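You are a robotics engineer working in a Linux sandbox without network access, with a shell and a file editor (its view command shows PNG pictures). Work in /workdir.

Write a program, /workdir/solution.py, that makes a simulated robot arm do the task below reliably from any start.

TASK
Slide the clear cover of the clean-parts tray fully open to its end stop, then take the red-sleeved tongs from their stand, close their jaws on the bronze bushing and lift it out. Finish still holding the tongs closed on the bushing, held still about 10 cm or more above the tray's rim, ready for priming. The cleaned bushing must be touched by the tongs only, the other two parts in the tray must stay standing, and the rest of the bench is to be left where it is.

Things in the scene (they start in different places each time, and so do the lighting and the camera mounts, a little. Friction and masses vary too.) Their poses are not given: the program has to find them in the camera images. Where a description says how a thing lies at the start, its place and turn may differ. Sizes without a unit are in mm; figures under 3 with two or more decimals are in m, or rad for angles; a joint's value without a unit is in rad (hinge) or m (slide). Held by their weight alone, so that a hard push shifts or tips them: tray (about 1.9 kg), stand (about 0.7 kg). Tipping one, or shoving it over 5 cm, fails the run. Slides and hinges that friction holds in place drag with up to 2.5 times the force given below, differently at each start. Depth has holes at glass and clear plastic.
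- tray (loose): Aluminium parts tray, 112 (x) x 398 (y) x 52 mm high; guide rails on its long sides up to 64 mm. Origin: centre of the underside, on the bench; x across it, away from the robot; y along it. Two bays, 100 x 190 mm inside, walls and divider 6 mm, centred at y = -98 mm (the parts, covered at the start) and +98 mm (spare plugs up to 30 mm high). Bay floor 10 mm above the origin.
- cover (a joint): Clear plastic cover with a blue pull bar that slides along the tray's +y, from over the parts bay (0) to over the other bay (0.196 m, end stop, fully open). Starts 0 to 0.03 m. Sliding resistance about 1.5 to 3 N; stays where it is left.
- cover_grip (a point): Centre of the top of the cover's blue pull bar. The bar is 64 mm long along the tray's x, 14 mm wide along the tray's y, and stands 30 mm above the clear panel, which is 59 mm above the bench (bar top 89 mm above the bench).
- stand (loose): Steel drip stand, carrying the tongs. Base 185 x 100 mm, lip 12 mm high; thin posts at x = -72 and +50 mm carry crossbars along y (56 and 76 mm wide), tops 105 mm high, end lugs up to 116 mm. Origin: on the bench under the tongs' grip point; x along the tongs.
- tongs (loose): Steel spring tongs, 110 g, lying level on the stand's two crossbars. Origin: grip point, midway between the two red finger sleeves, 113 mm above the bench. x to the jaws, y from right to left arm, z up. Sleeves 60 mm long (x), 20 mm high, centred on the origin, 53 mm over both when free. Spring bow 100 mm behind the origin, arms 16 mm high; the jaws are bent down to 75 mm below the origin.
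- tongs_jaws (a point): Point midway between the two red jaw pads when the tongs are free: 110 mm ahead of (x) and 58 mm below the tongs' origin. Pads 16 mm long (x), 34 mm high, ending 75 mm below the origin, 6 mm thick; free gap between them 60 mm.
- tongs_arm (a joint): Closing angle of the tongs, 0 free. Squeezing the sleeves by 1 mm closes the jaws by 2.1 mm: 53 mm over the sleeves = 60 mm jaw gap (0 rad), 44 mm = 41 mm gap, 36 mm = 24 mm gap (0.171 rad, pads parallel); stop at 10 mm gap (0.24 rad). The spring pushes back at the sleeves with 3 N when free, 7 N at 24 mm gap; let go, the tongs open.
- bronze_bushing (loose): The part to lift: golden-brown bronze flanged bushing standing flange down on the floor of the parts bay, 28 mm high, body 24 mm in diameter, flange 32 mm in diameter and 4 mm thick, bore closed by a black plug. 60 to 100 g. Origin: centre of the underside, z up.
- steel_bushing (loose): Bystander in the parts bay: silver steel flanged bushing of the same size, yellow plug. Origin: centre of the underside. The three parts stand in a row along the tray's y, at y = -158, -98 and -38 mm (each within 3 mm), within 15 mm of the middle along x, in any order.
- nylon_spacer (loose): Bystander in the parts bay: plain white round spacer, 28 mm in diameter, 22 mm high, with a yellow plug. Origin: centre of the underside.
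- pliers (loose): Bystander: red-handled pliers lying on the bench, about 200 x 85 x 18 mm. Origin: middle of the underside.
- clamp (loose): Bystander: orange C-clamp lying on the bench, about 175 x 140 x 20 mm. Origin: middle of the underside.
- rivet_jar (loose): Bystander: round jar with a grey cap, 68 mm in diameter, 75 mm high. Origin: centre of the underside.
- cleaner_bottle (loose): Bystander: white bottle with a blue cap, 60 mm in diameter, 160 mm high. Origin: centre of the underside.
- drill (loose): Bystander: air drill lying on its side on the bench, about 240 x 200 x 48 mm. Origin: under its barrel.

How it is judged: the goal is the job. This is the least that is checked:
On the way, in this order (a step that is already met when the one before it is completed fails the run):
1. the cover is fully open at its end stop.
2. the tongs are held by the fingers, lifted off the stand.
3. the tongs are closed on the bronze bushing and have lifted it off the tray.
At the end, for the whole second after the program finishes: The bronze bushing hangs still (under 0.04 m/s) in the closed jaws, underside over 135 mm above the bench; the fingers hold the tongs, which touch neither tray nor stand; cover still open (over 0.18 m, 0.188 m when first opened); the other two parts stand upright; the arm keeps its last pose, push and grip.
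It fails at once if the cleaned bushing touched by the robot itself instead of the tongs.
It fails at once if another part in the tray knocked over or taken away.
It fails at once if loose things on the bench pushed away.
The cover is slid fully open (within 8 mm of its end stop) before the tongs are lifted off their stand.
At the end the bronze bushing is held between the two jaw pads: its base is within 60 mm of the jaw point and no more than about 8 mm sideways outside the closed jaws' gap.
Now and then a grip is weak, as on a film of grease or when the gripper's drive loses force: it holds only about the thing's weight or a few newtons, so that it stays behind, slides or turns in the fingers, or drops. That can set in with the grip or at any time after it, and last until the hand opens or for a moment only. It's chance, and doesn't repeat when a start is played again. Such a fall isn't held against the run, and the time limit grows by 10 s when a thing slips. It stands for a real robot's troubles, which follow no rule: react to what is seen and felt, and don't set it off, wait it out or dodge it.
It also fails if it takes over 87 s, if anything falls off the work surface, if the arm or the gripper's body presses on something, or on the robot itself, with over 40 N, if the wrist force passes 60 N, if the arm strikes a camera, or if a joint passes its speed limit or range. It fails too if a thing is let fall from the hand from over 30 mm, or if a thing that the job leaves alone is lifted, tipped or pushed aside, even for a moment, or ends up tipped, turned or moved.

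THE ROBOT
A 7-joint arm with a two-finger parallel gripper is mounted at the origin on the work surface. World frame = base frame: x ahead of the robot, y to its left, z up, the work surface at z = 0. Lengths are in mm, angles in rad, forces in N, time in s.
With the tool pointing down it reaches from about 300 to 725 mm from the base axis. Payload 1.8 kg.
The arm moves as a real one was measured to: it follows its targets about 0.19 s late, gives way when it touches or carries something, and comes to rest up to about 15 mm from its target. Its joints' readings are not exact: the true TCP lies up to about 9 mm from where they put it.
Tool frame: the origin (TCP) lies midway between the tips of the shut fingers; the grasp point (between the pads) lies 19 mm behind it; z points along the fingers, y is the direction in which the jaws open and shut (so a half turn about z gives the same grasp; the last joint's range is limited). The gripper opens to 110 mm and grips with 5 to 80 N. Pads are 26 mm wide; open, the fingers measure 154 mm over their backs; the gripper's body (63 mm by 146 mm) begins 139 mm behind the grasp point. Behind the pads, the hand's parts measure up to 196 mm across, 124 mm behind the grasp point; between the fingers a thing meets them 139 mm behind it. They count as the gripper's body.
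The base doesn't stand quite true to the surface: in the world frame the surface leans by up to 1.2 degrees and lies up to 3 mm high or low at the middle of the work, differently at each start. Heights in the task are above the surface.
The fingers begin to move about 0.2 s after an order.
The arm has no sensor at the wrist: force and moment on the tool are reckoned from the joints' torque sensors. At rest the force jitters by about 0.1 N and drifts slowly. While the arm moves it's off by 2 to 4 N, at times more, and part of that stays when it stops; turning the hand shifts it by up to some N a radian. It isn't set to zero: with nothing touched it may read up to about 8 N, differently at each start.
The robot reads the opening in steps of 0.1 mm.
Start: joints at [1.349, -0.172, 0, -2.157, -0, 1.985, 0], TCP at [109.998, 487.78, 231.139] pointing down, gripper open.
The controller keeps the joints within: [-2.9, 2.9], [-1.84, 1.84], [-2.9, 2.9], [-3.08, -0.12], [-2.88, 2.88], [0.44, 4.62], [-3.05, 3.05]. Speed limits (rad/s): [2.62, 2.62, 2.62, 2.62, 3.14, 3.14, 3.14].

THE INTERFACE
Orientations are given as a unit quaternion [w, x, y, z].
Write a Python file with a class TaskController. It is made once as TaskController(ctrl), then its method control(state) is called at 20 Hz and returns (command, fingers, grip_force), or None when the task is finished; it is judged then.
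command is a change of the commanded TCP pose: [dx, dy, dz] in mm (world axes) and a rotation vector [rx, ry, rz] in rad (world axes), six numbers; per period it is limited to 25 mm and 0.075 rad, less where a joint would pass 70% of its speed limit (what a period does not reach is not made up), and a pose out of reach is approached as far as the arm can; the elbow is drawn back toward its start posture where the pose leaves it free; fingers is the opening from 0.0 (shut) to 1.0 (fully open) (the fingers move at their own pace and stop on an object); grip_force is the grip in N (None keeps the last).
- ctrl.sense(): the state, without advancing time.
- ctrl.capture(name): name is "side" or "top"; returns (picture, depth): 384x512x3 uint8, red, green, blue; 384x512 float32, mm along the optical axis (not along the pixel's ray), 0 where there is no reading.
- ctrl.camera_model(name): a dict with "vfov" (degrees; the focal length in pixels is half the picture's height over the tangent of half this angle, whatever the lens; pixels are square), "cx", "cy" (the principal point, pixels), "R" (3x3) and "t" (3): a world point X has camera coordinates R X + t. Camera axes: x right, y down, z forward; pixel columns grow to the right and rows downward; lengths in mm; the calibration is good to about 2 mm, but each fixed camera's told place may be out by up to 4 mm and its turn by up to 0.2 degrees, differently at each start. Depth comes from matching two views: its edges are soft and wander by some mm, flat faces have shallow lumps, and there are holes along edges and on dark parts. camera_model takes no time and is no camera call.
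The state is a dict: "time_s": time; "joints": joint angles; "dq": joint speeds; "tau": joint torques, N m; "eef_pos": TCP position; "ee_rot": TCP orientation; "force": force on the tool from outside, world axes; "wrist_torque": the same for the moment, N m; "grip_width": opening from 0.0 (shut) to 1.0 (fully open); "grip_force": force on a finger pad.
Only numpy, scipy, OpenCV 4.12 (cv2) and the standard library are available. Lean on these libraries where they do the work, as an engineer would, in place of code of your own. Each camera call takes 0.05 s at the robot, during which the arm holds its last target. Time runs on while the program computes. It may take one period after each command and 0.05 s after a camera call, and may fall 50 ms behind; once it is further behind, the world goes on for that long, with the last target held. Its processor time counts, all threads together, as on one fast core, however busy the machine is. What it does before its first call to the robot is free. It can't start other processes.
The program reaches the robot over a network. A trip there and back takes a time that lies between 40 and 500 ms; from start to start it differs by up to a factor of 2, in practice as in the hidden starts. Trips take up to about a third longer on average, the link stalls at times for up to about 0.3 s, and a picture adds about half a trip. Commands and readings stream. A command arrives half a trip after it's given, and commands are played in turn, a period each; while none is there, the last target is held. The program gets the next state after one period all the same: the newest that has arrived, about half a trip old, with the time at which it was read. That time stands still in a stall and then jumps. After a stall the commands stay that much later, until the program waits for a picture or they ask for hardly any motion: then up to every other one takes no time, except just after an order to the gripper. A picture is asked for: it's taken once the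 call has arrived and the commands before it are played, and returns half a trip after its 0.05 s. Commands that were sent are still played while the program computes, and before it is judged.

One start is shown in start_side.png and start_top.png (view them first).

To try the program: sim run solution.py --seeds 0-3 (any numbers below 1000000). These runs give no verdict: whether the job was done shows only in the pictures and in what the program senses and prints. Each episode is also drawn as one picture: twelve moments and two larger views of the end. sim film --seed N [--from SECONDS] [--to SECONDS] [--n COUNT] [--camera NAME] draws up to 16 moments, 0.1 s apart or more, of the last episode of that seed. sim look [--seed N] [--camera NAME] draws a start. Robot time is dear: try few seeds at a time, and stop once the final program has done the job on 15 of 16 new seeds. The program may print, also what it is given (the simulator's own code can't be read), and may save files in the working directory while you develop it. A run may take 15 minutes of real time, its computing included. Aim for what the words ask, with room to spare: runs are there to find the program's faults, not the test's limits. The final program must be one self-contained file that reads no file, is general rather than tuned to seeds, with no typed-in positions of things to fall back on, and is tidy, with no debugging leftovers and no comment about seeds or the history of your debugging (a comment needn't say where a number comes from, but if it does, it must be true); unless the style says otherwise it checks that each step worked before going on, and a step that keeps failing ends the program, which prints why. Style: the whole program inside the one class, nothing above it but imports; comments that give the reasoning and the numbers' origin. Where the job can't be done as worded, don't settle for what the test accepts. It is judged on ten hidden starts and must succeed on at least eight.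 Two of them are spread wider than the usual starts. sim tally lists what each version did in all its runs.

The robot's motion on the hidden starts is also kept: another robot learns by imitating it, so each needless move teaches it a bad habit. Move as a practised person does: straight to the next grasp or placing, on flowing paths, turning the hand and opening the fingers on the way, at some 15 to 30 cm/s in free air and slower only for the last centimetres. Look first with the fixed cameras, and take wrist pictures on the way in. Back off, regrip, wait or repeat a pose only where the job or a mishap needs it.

View /workdir/start_side.png

View /workdir/start_top.png

```bash
cd /workdir; ls -la; sim --help; sim run --help; sim look --help; sim film --help; nproc; python3 -c "import cv2,scipy,numpy;print(cv2.__version__,scipy.__version__,numpy.__version__)"; python3 -c "import matplotlib"
```

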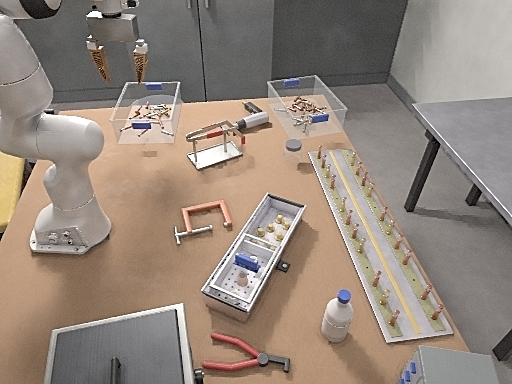

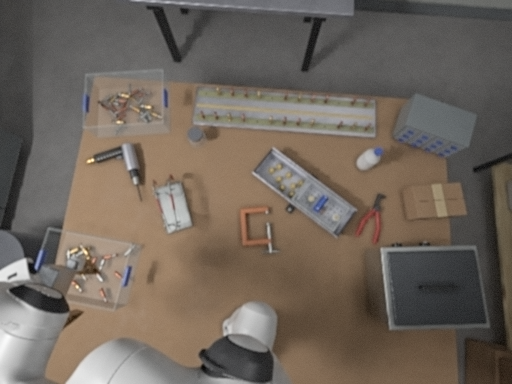

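```text
total 592
drwxr-xr-x  3 agent agent   4096 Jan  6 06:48 .
drwxr-xr-x 23 root  root    4096 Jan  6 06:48 ..
drwxr-xr-x  2 agent agent   4096 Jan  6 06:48 pics
-rw-r--r--  1 agent agent 324917 Jan  1  1970 start_side.png
-rw-r--r--  1 agent agent 263927 Jan  1  1970 start_top.png
usage: sim [-h] {run,look,film,tally} ...

positional arguments:
  {run,look,film,tally}

options:
  -h, --help            show this help message and exit
usage: sim run [-h] [--seeds SEEDS] [--film] program

positional arguments:
  program

options:
  -h, --help     show this help message and exit
  --seeds SEEDS
  --film
usage: sim look [-h] [--seed SEED] [--camera CAMERA]

options:
  -h, --help       show this help message and exit
  --seed SEED
  --camera CAMERA
usage: sim film [-h] [--seed SEED] [--from START] [--to STOP] [--n N]
                [--camera CAMERA]

options:
  -h, --help       show this help message and exit
  --seed SEED
  --from START
  --to STOP
  --n N
  --camera CAMERA
4
4.12.0 1.16.1 2.3.5
Traceback (most recent call last):
  File "<string>", line 1, in <module>
    import matplotlib
ModuleNotFoundError: No module named 'matplotlib'
```

```bash
cd /workdir; mkdir -p data; cat > cap.py <<'E'
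import numpy as np, pickle, os, time
class TaskController:
    def __init__(s, ctrl):
        s.c=ctrl
    def control(s, st):
        d={'st':st}
        for n in ('side','top'):
            d[n]=[s.c.capture(n) for _ in range(2)]; d[n+'_m']=s.c.camera_model(n)
            print(s.c.sense()['time_s'])
        k=len(os.listdir('/workdir/data'))
        pickle.dump(d,open('/workdir/data/c%02d.pkl'%k,'wb'))
        print(k,st,d['side_m'],d['top_m'])
        return None
E
time sim run cap.py --seeds 0-1; ls data pics; sim tally
```

```text
seed 0: ran (2.6 s)
  peaks (forces smoothed over 0.04 s; joint_speed as a share of its limit): {'wrist_N': 0.06, 'joint_speed': 0.0}
  printed:
    0.55
    1.2083
    0 {'time_s': 0.0, 'joints': array([ 1.34898929e+00, -1.72612173e-01, -7.86946605e-04, -2.15583253e+00,
           -2.27867133e-07,  1.98525300e+00,  1.93686375e-05]), 'dq': array([-0.00237841, -0.00132654, -0.00238047, -0.00051412,  0.00114595,
            0.00340072,  0.00060775]), 'tau': array([  0.92520839, -29.03263396,   0.75984774,  25.73318482,
             1.20583508,   2.14197245,  -0.16672915]), 'eef_pos': array([110.48874945, 488.23178354, 232.01684866]), 'ee_rot': array([-6.87093383e-04,  7.81270315e-01,  6.24192003e-01,  7.51866176e-04]), 'force': array([ 2.10255577,  2.43826406, -3.98184525]), 'wrist_torque': array([ 0.32302962, -0.54266294, -0.16296143]), 'grip_force': 0.0, 'grip_width': 0.9995294117647058} {'vfov': 53.459016825527605, 'cx': 253.65536003610305, 'cy': 191.51504512978022, 'R': array([[ 0.98583196, -0.16765892,  0.00508176],
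           [-0.10650659, -0.64908738, -0.75322103],
           [ 0.12958273,  0.74200813, -0.65774786]]), 't': array([-514.31758907,  131.74583267, 1127.07607515])} {'vfov': 63.66182807375943, 'cx': 254.49021986953187, 'cy': 184.20358849703797, 'R': array([[-0.02268214, -0.9996553 , -0.01322136],
           [-0.97396383,  0.02507916, -0.22531197],
           [ 0.22556589,  0.00776657, -0.97419696]]), 't': array([  18.8795384 ,  526.8215403 , 1117.06631369])}
seed 1: ran (2.69 s)
  peaks (forces smoothed over 0.04 s; joint_speed as a share of its limit): {'wrist_N': 0.05, 'joint_speed': 0.0}
  printed:
    0.5917
    1.3
    1 {'time_s': 0.0, 'joints': array([ 1.34900226e+00, -1.72583072e-01, -8.01010644e-04, -2.15583786e+00,
            3.61777880e-06,  1.98529133e+00, -5.35679380e-06]), 'dq': array([-2.21806010e-03,  4.31101267e-05,  2.94834406e-03,  1.73464754e-03,
            1.62155545e-03,  1.72990503e-03,  1.31235125e-03]), 'tau': array([  0.12400354, -26.8427975 ,  -0.03672624,  26.22519185,
             0.73022598,   3.21459963,  -0.14244664]), 'eef_pos': array([110.4896782 , 488.23991311, 232.00315928]), 'ee_rot': array([-6.90612365e-04,  7.81263357e-01,  6.24200709e-01,  7.51554064e-04]), 'force': array([-0.07972894, -3.46727708, -1.05760677]), 'wrist_torque': array([-0.16697929,  0.03753489, -0.13180329]), 'grip_force': 0.0, 'grip_width': 0.9995294117647058} {'vfov': 53.459016825527605, 'cx': 253.65536003610305, 'cy': 191.51504512978022, 'R': array([[ 0.98116595, -0.1897048 , -0.036407  ],
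           [-0.15498965, -0.66065265, -0.73451772],
           [ 0.11528915,  0.72632649, -0.67761217]]), 't': array([-503.30710986,  161.54971861, 1133.09776012])} {'vfov': 63.66182807375943, 'cx': 254.49021986953187, 'cy': 184.20358849703797, 'R': array([[-0.03900692, -0.9992228 , -0.00567941],
           [-0.9755869 ,  0.03931233, -0.21606652],
           [ 0.21612186, -0.00288733, -0.97636213]]), 't': array([  38.61228993,  524.48080531, 1145.56233821])}
2 run
data:
c00.pkl
c01.pkl

pics:
version 1, cap.py: 2 runs, on seeds 0-1; peak wrist force 0 N, highest fall 0 mm, largest shift of a thing to be left alone 0 mm
The program as it stands hasn't run.

real	0m5.521s
user	0m0.031s
sys	0m0.003s
```

```bash
cd /workdir; cat > v.py <<'E'
import numpy as np,pickle,cv2,sys
def cloud(dep,m):
    f=192/np.tan(np.radians(m['vfov'])/2)
    v,u=np.mgrid[:384,:512]
    P=np.stack([(u-m['cx'])/f*dep,(v-m['cy'])/f*dep,dep],-1)
    return (P-m['t'])@m['R']
if __name__=='__main__':
  for k in (0,1):
    d=pickle.load(open('data/c%02d.pkl'%k,'rb'))
    rows=[]
    for n in ('side','top'):
        im,dep=d[n][0]; m=d[n+'_m']; print(-m['R'].T@m['t'])
        X=cloud(dep,m)
        h=cv2.applyColorMap(np.clip((X[...,2]+20)/160*255,0,255).astype(np.uint8),cv2.COLORMAP_TURBO); h[dep==0]=0
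        rows.append(np.hstack([im[...,::-1],h]))
        dd=d[n][1][1]; ok=(dd>0)&(dep>0); print(np.median(np.abs(dd-dep)[ok]), np.std(im.astype(float)-d[n][1][0]))
    cv2.imwrite('v%d.png'%k,cv2.resize(np.vstack(rows),None,fx=2,fy=2,interpolation=cv2.INTER_CUBIC))
E
python3 v.py; sim look --seed 2; ls pics
```

View /workdir/v0.png

View /workdir/v1.png

```text
[ 375.01292553 -837.0149841   843.17925029]
3.15625 3.997608888731452
[ 261.56130263   -3.0149875  1207.19141659]
3.0697021 2.734898774020194
[ 388.23244932 -811.75043812  868.13805579]
3.128357 3.6438908071588276
[ 265.60168413   21.27133356 1232.0257183 ]
3.145752 2.727230155141134
picture: /workdir/pics/look_1.png
look_1.png
```

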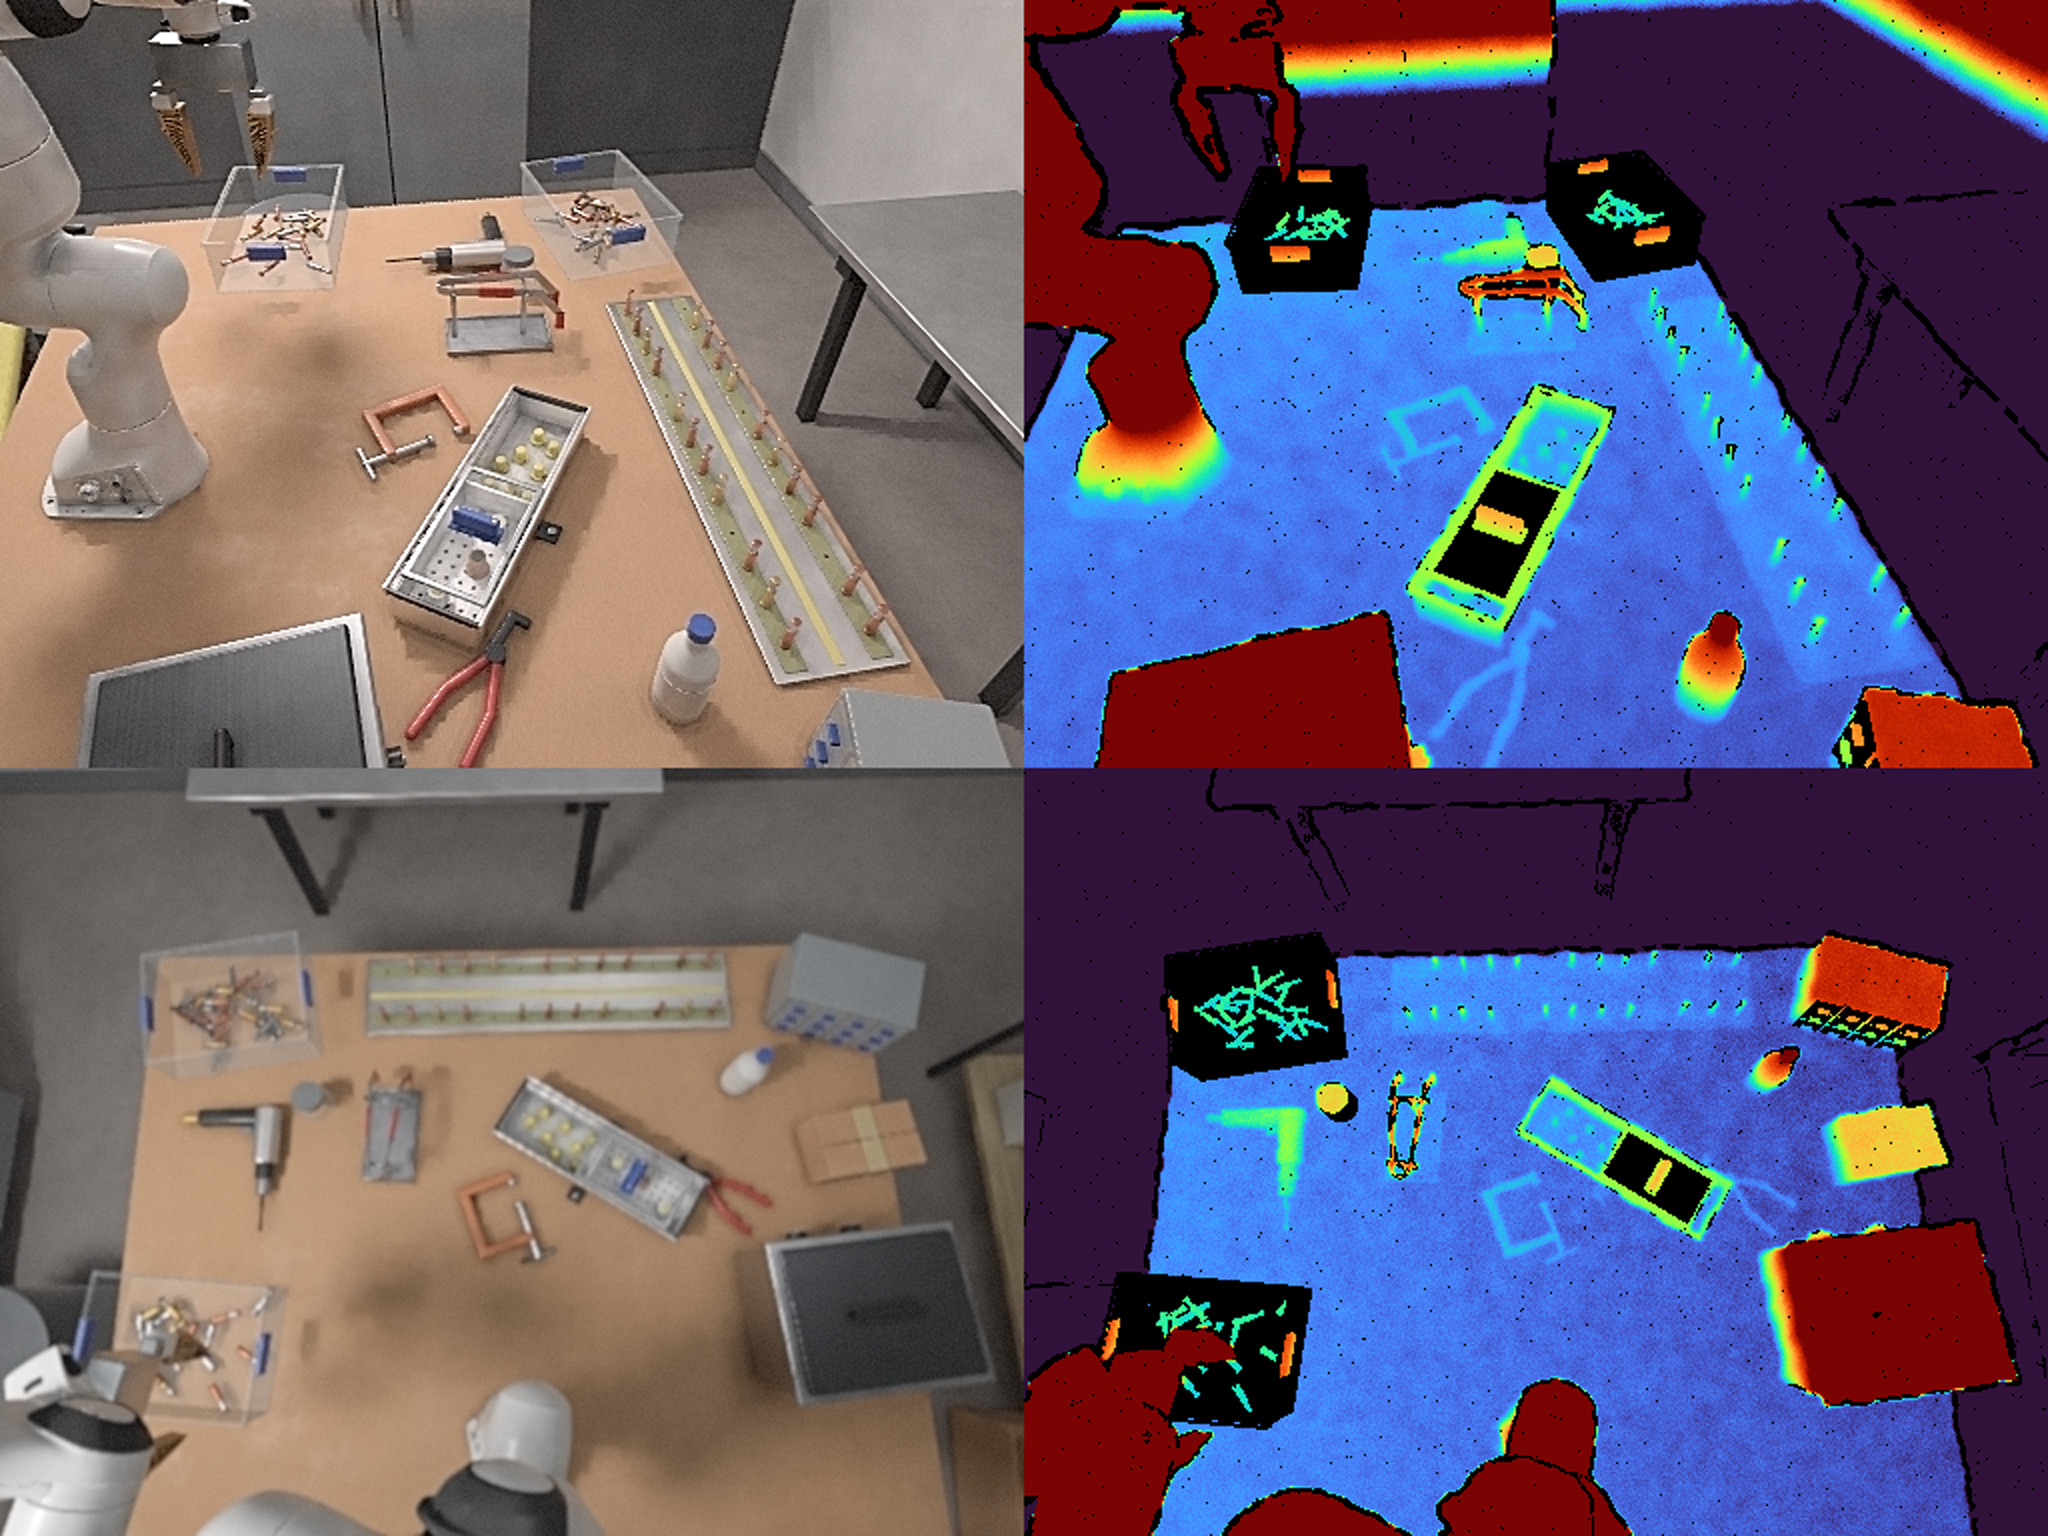

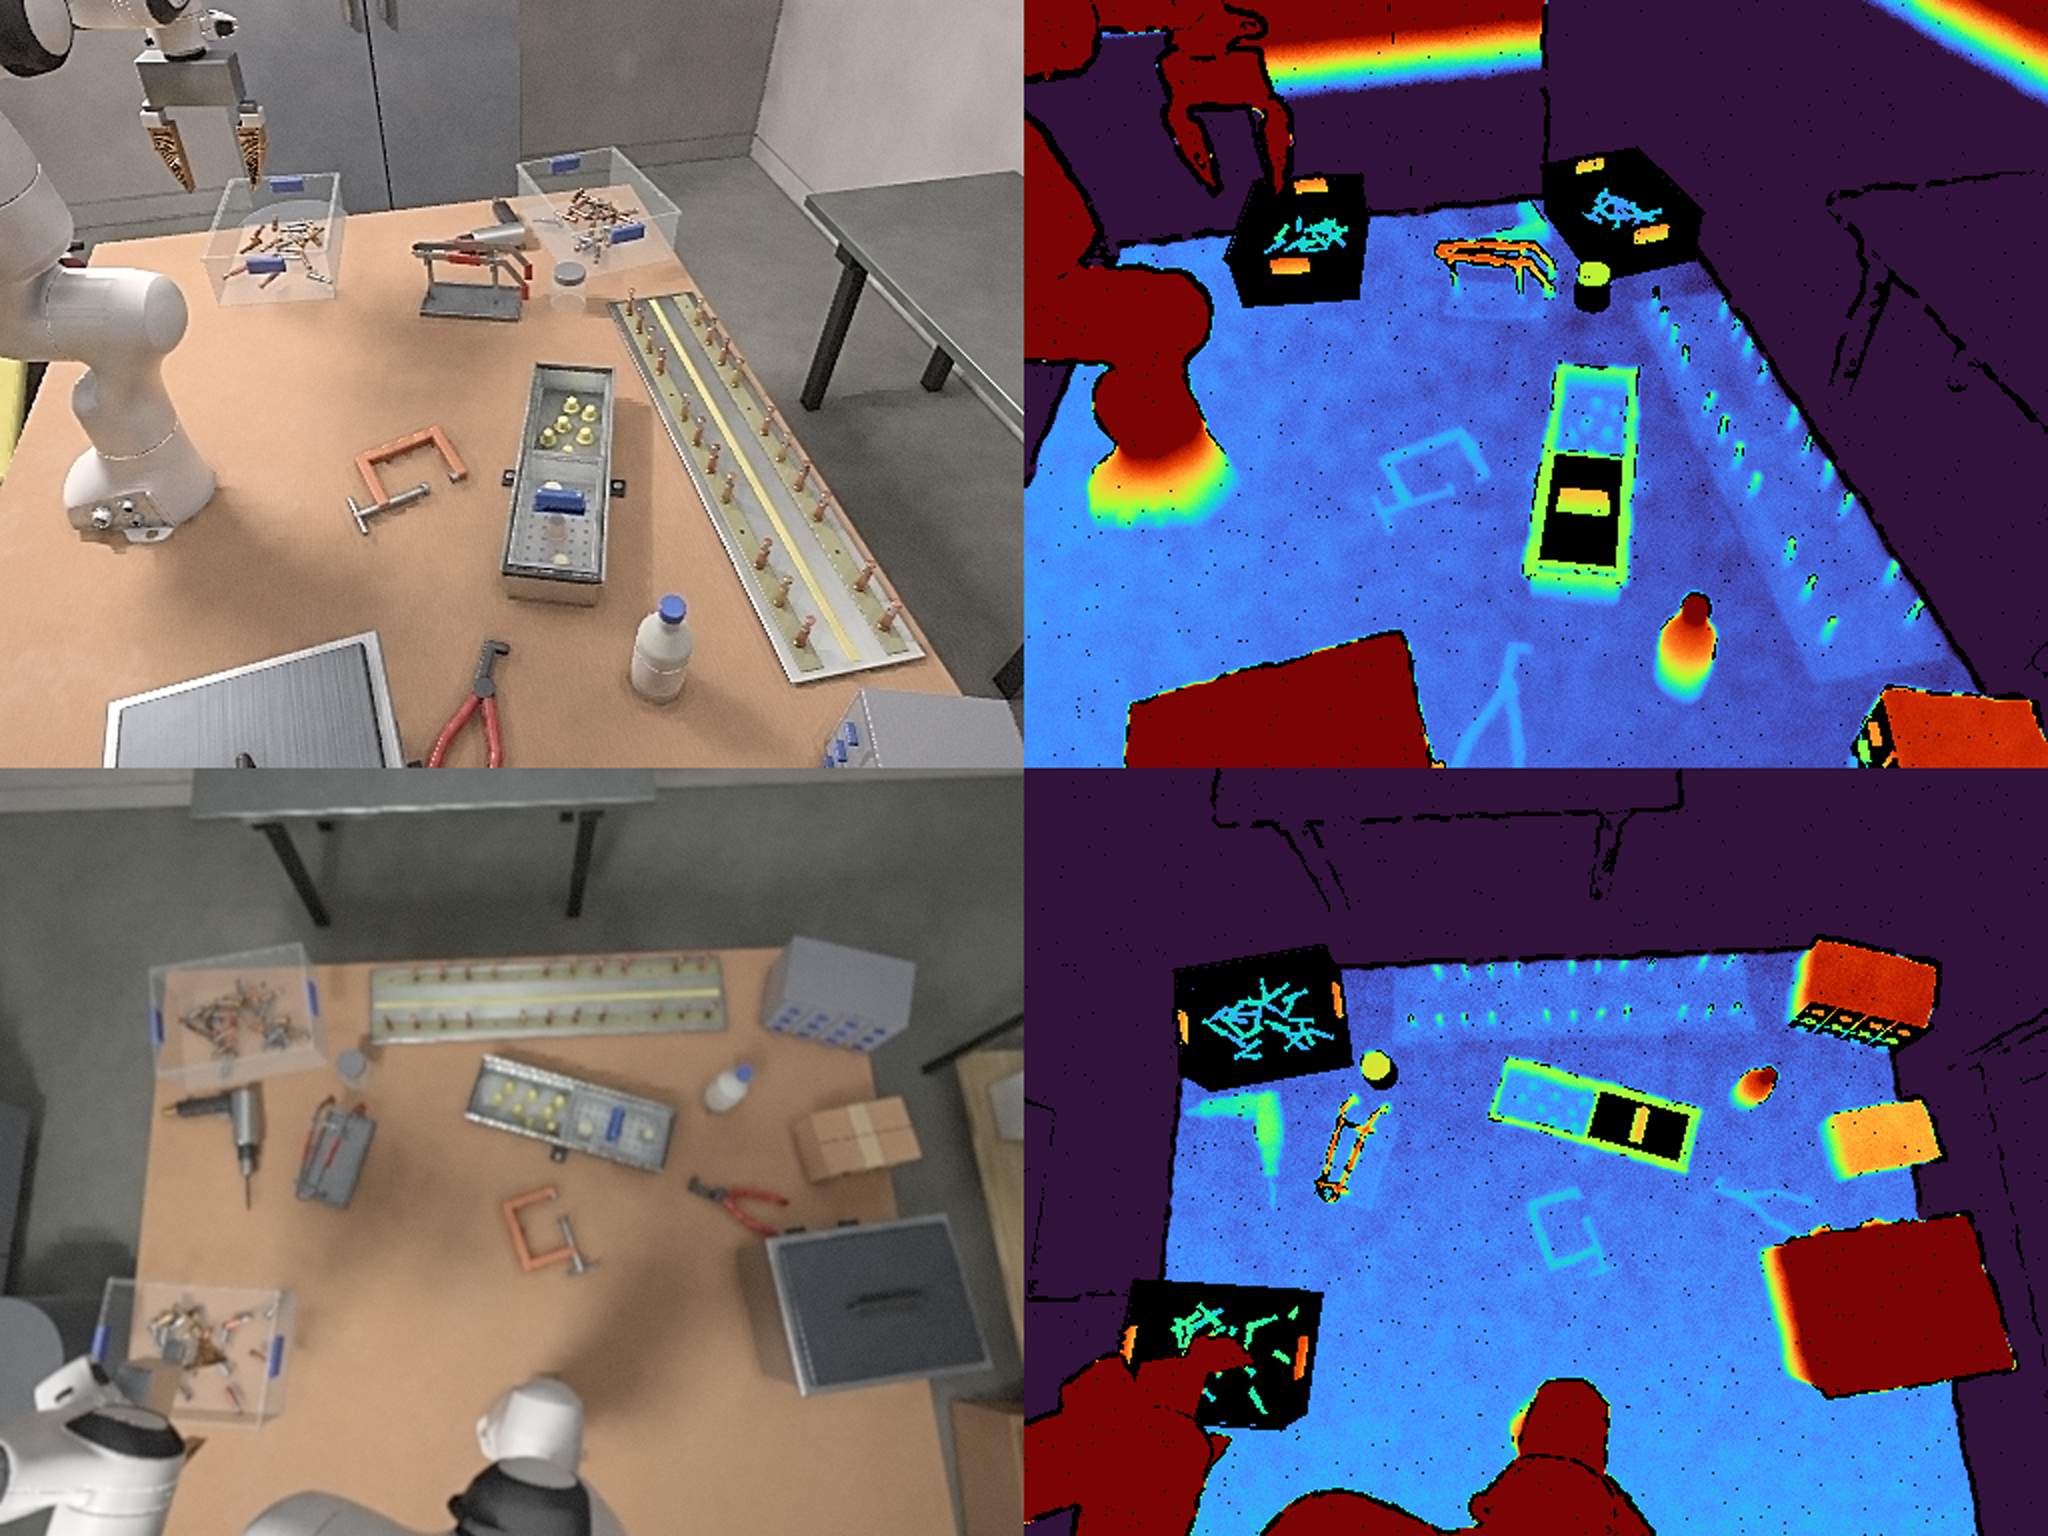

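```bash
cd /workdir; cat > z.py <<'E'
import numpy as np,pickle,cv2
from v import cloud
rows=[]
for k,boxes in ((0,[('side',250,150),('side',235,265),('top',197,180),('top',330,205)]),(1,[('side',238,140),('side',278,255),('top',168,190),('top',305,175)])):
    d=pickle.load(open('data/c%02d.pkl'%k,'rb')); r1=[];r2=[]
    for n,u,v in boxes:
        im,dep=d[n][0];X=cloud(dep,d[n+'_m'])
        h=cv2.applyColorMap(np.clip((X[...,2]+20)/160*255,0,255).astype(np.uint8),cv2.COLORMAP_TURBO); h[dep==0]=0
        r1.append(cv2.resize(im[v-40:v+40,u-40:u+40,::-1],None,fx=6,fy=6,interpolation=cv2.INTER_CUBIC));r2.append(cv2.resize(h[v-40:v+40,u-40:u+40],None,fx=6,fy=6,interpolation=0))
    rows+=[np.hstack(r1),np.hstack(r2)]
cv2.imwrite('z.png',np.vstack(rows))
E
python3 z.py; for s in 3 4 5 6 7 8 9 10 11 12 13 14; do sim look --seed $s --camera top; done; python3 -c "
import cv2,numpy as np
L=[cv2.imread('pics/look_%d.png'%i) for i in range(2,14)];print(L[0].shape)
cv2.imwrite('l.png',np.vstack([np.hstack(L[i:i+4]) for i in (0,4,8)]))"
```

View /workdir/z.png

View /workdir/l.png

```text
picture: /workdir/pics/look_2.png
picture: /workdir/pics/look_3.png
picture: /workdir/pics/look_4.png
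picture: /workdir/pics/look_5.png
picture: /workdir/pics/look_6.png
picture: /workdir/pics/look_7.png
picture: /workdir/pics/look_8.png
picture: /workdir/pics/look_9.png
picture: /workdir/pics/look_10.png
picture: /workdir/pics/look_11.png
picture: /workdir/pics/look_12.png
picture: /workdir/pics/look_13.png
(384, 512, 3)
```

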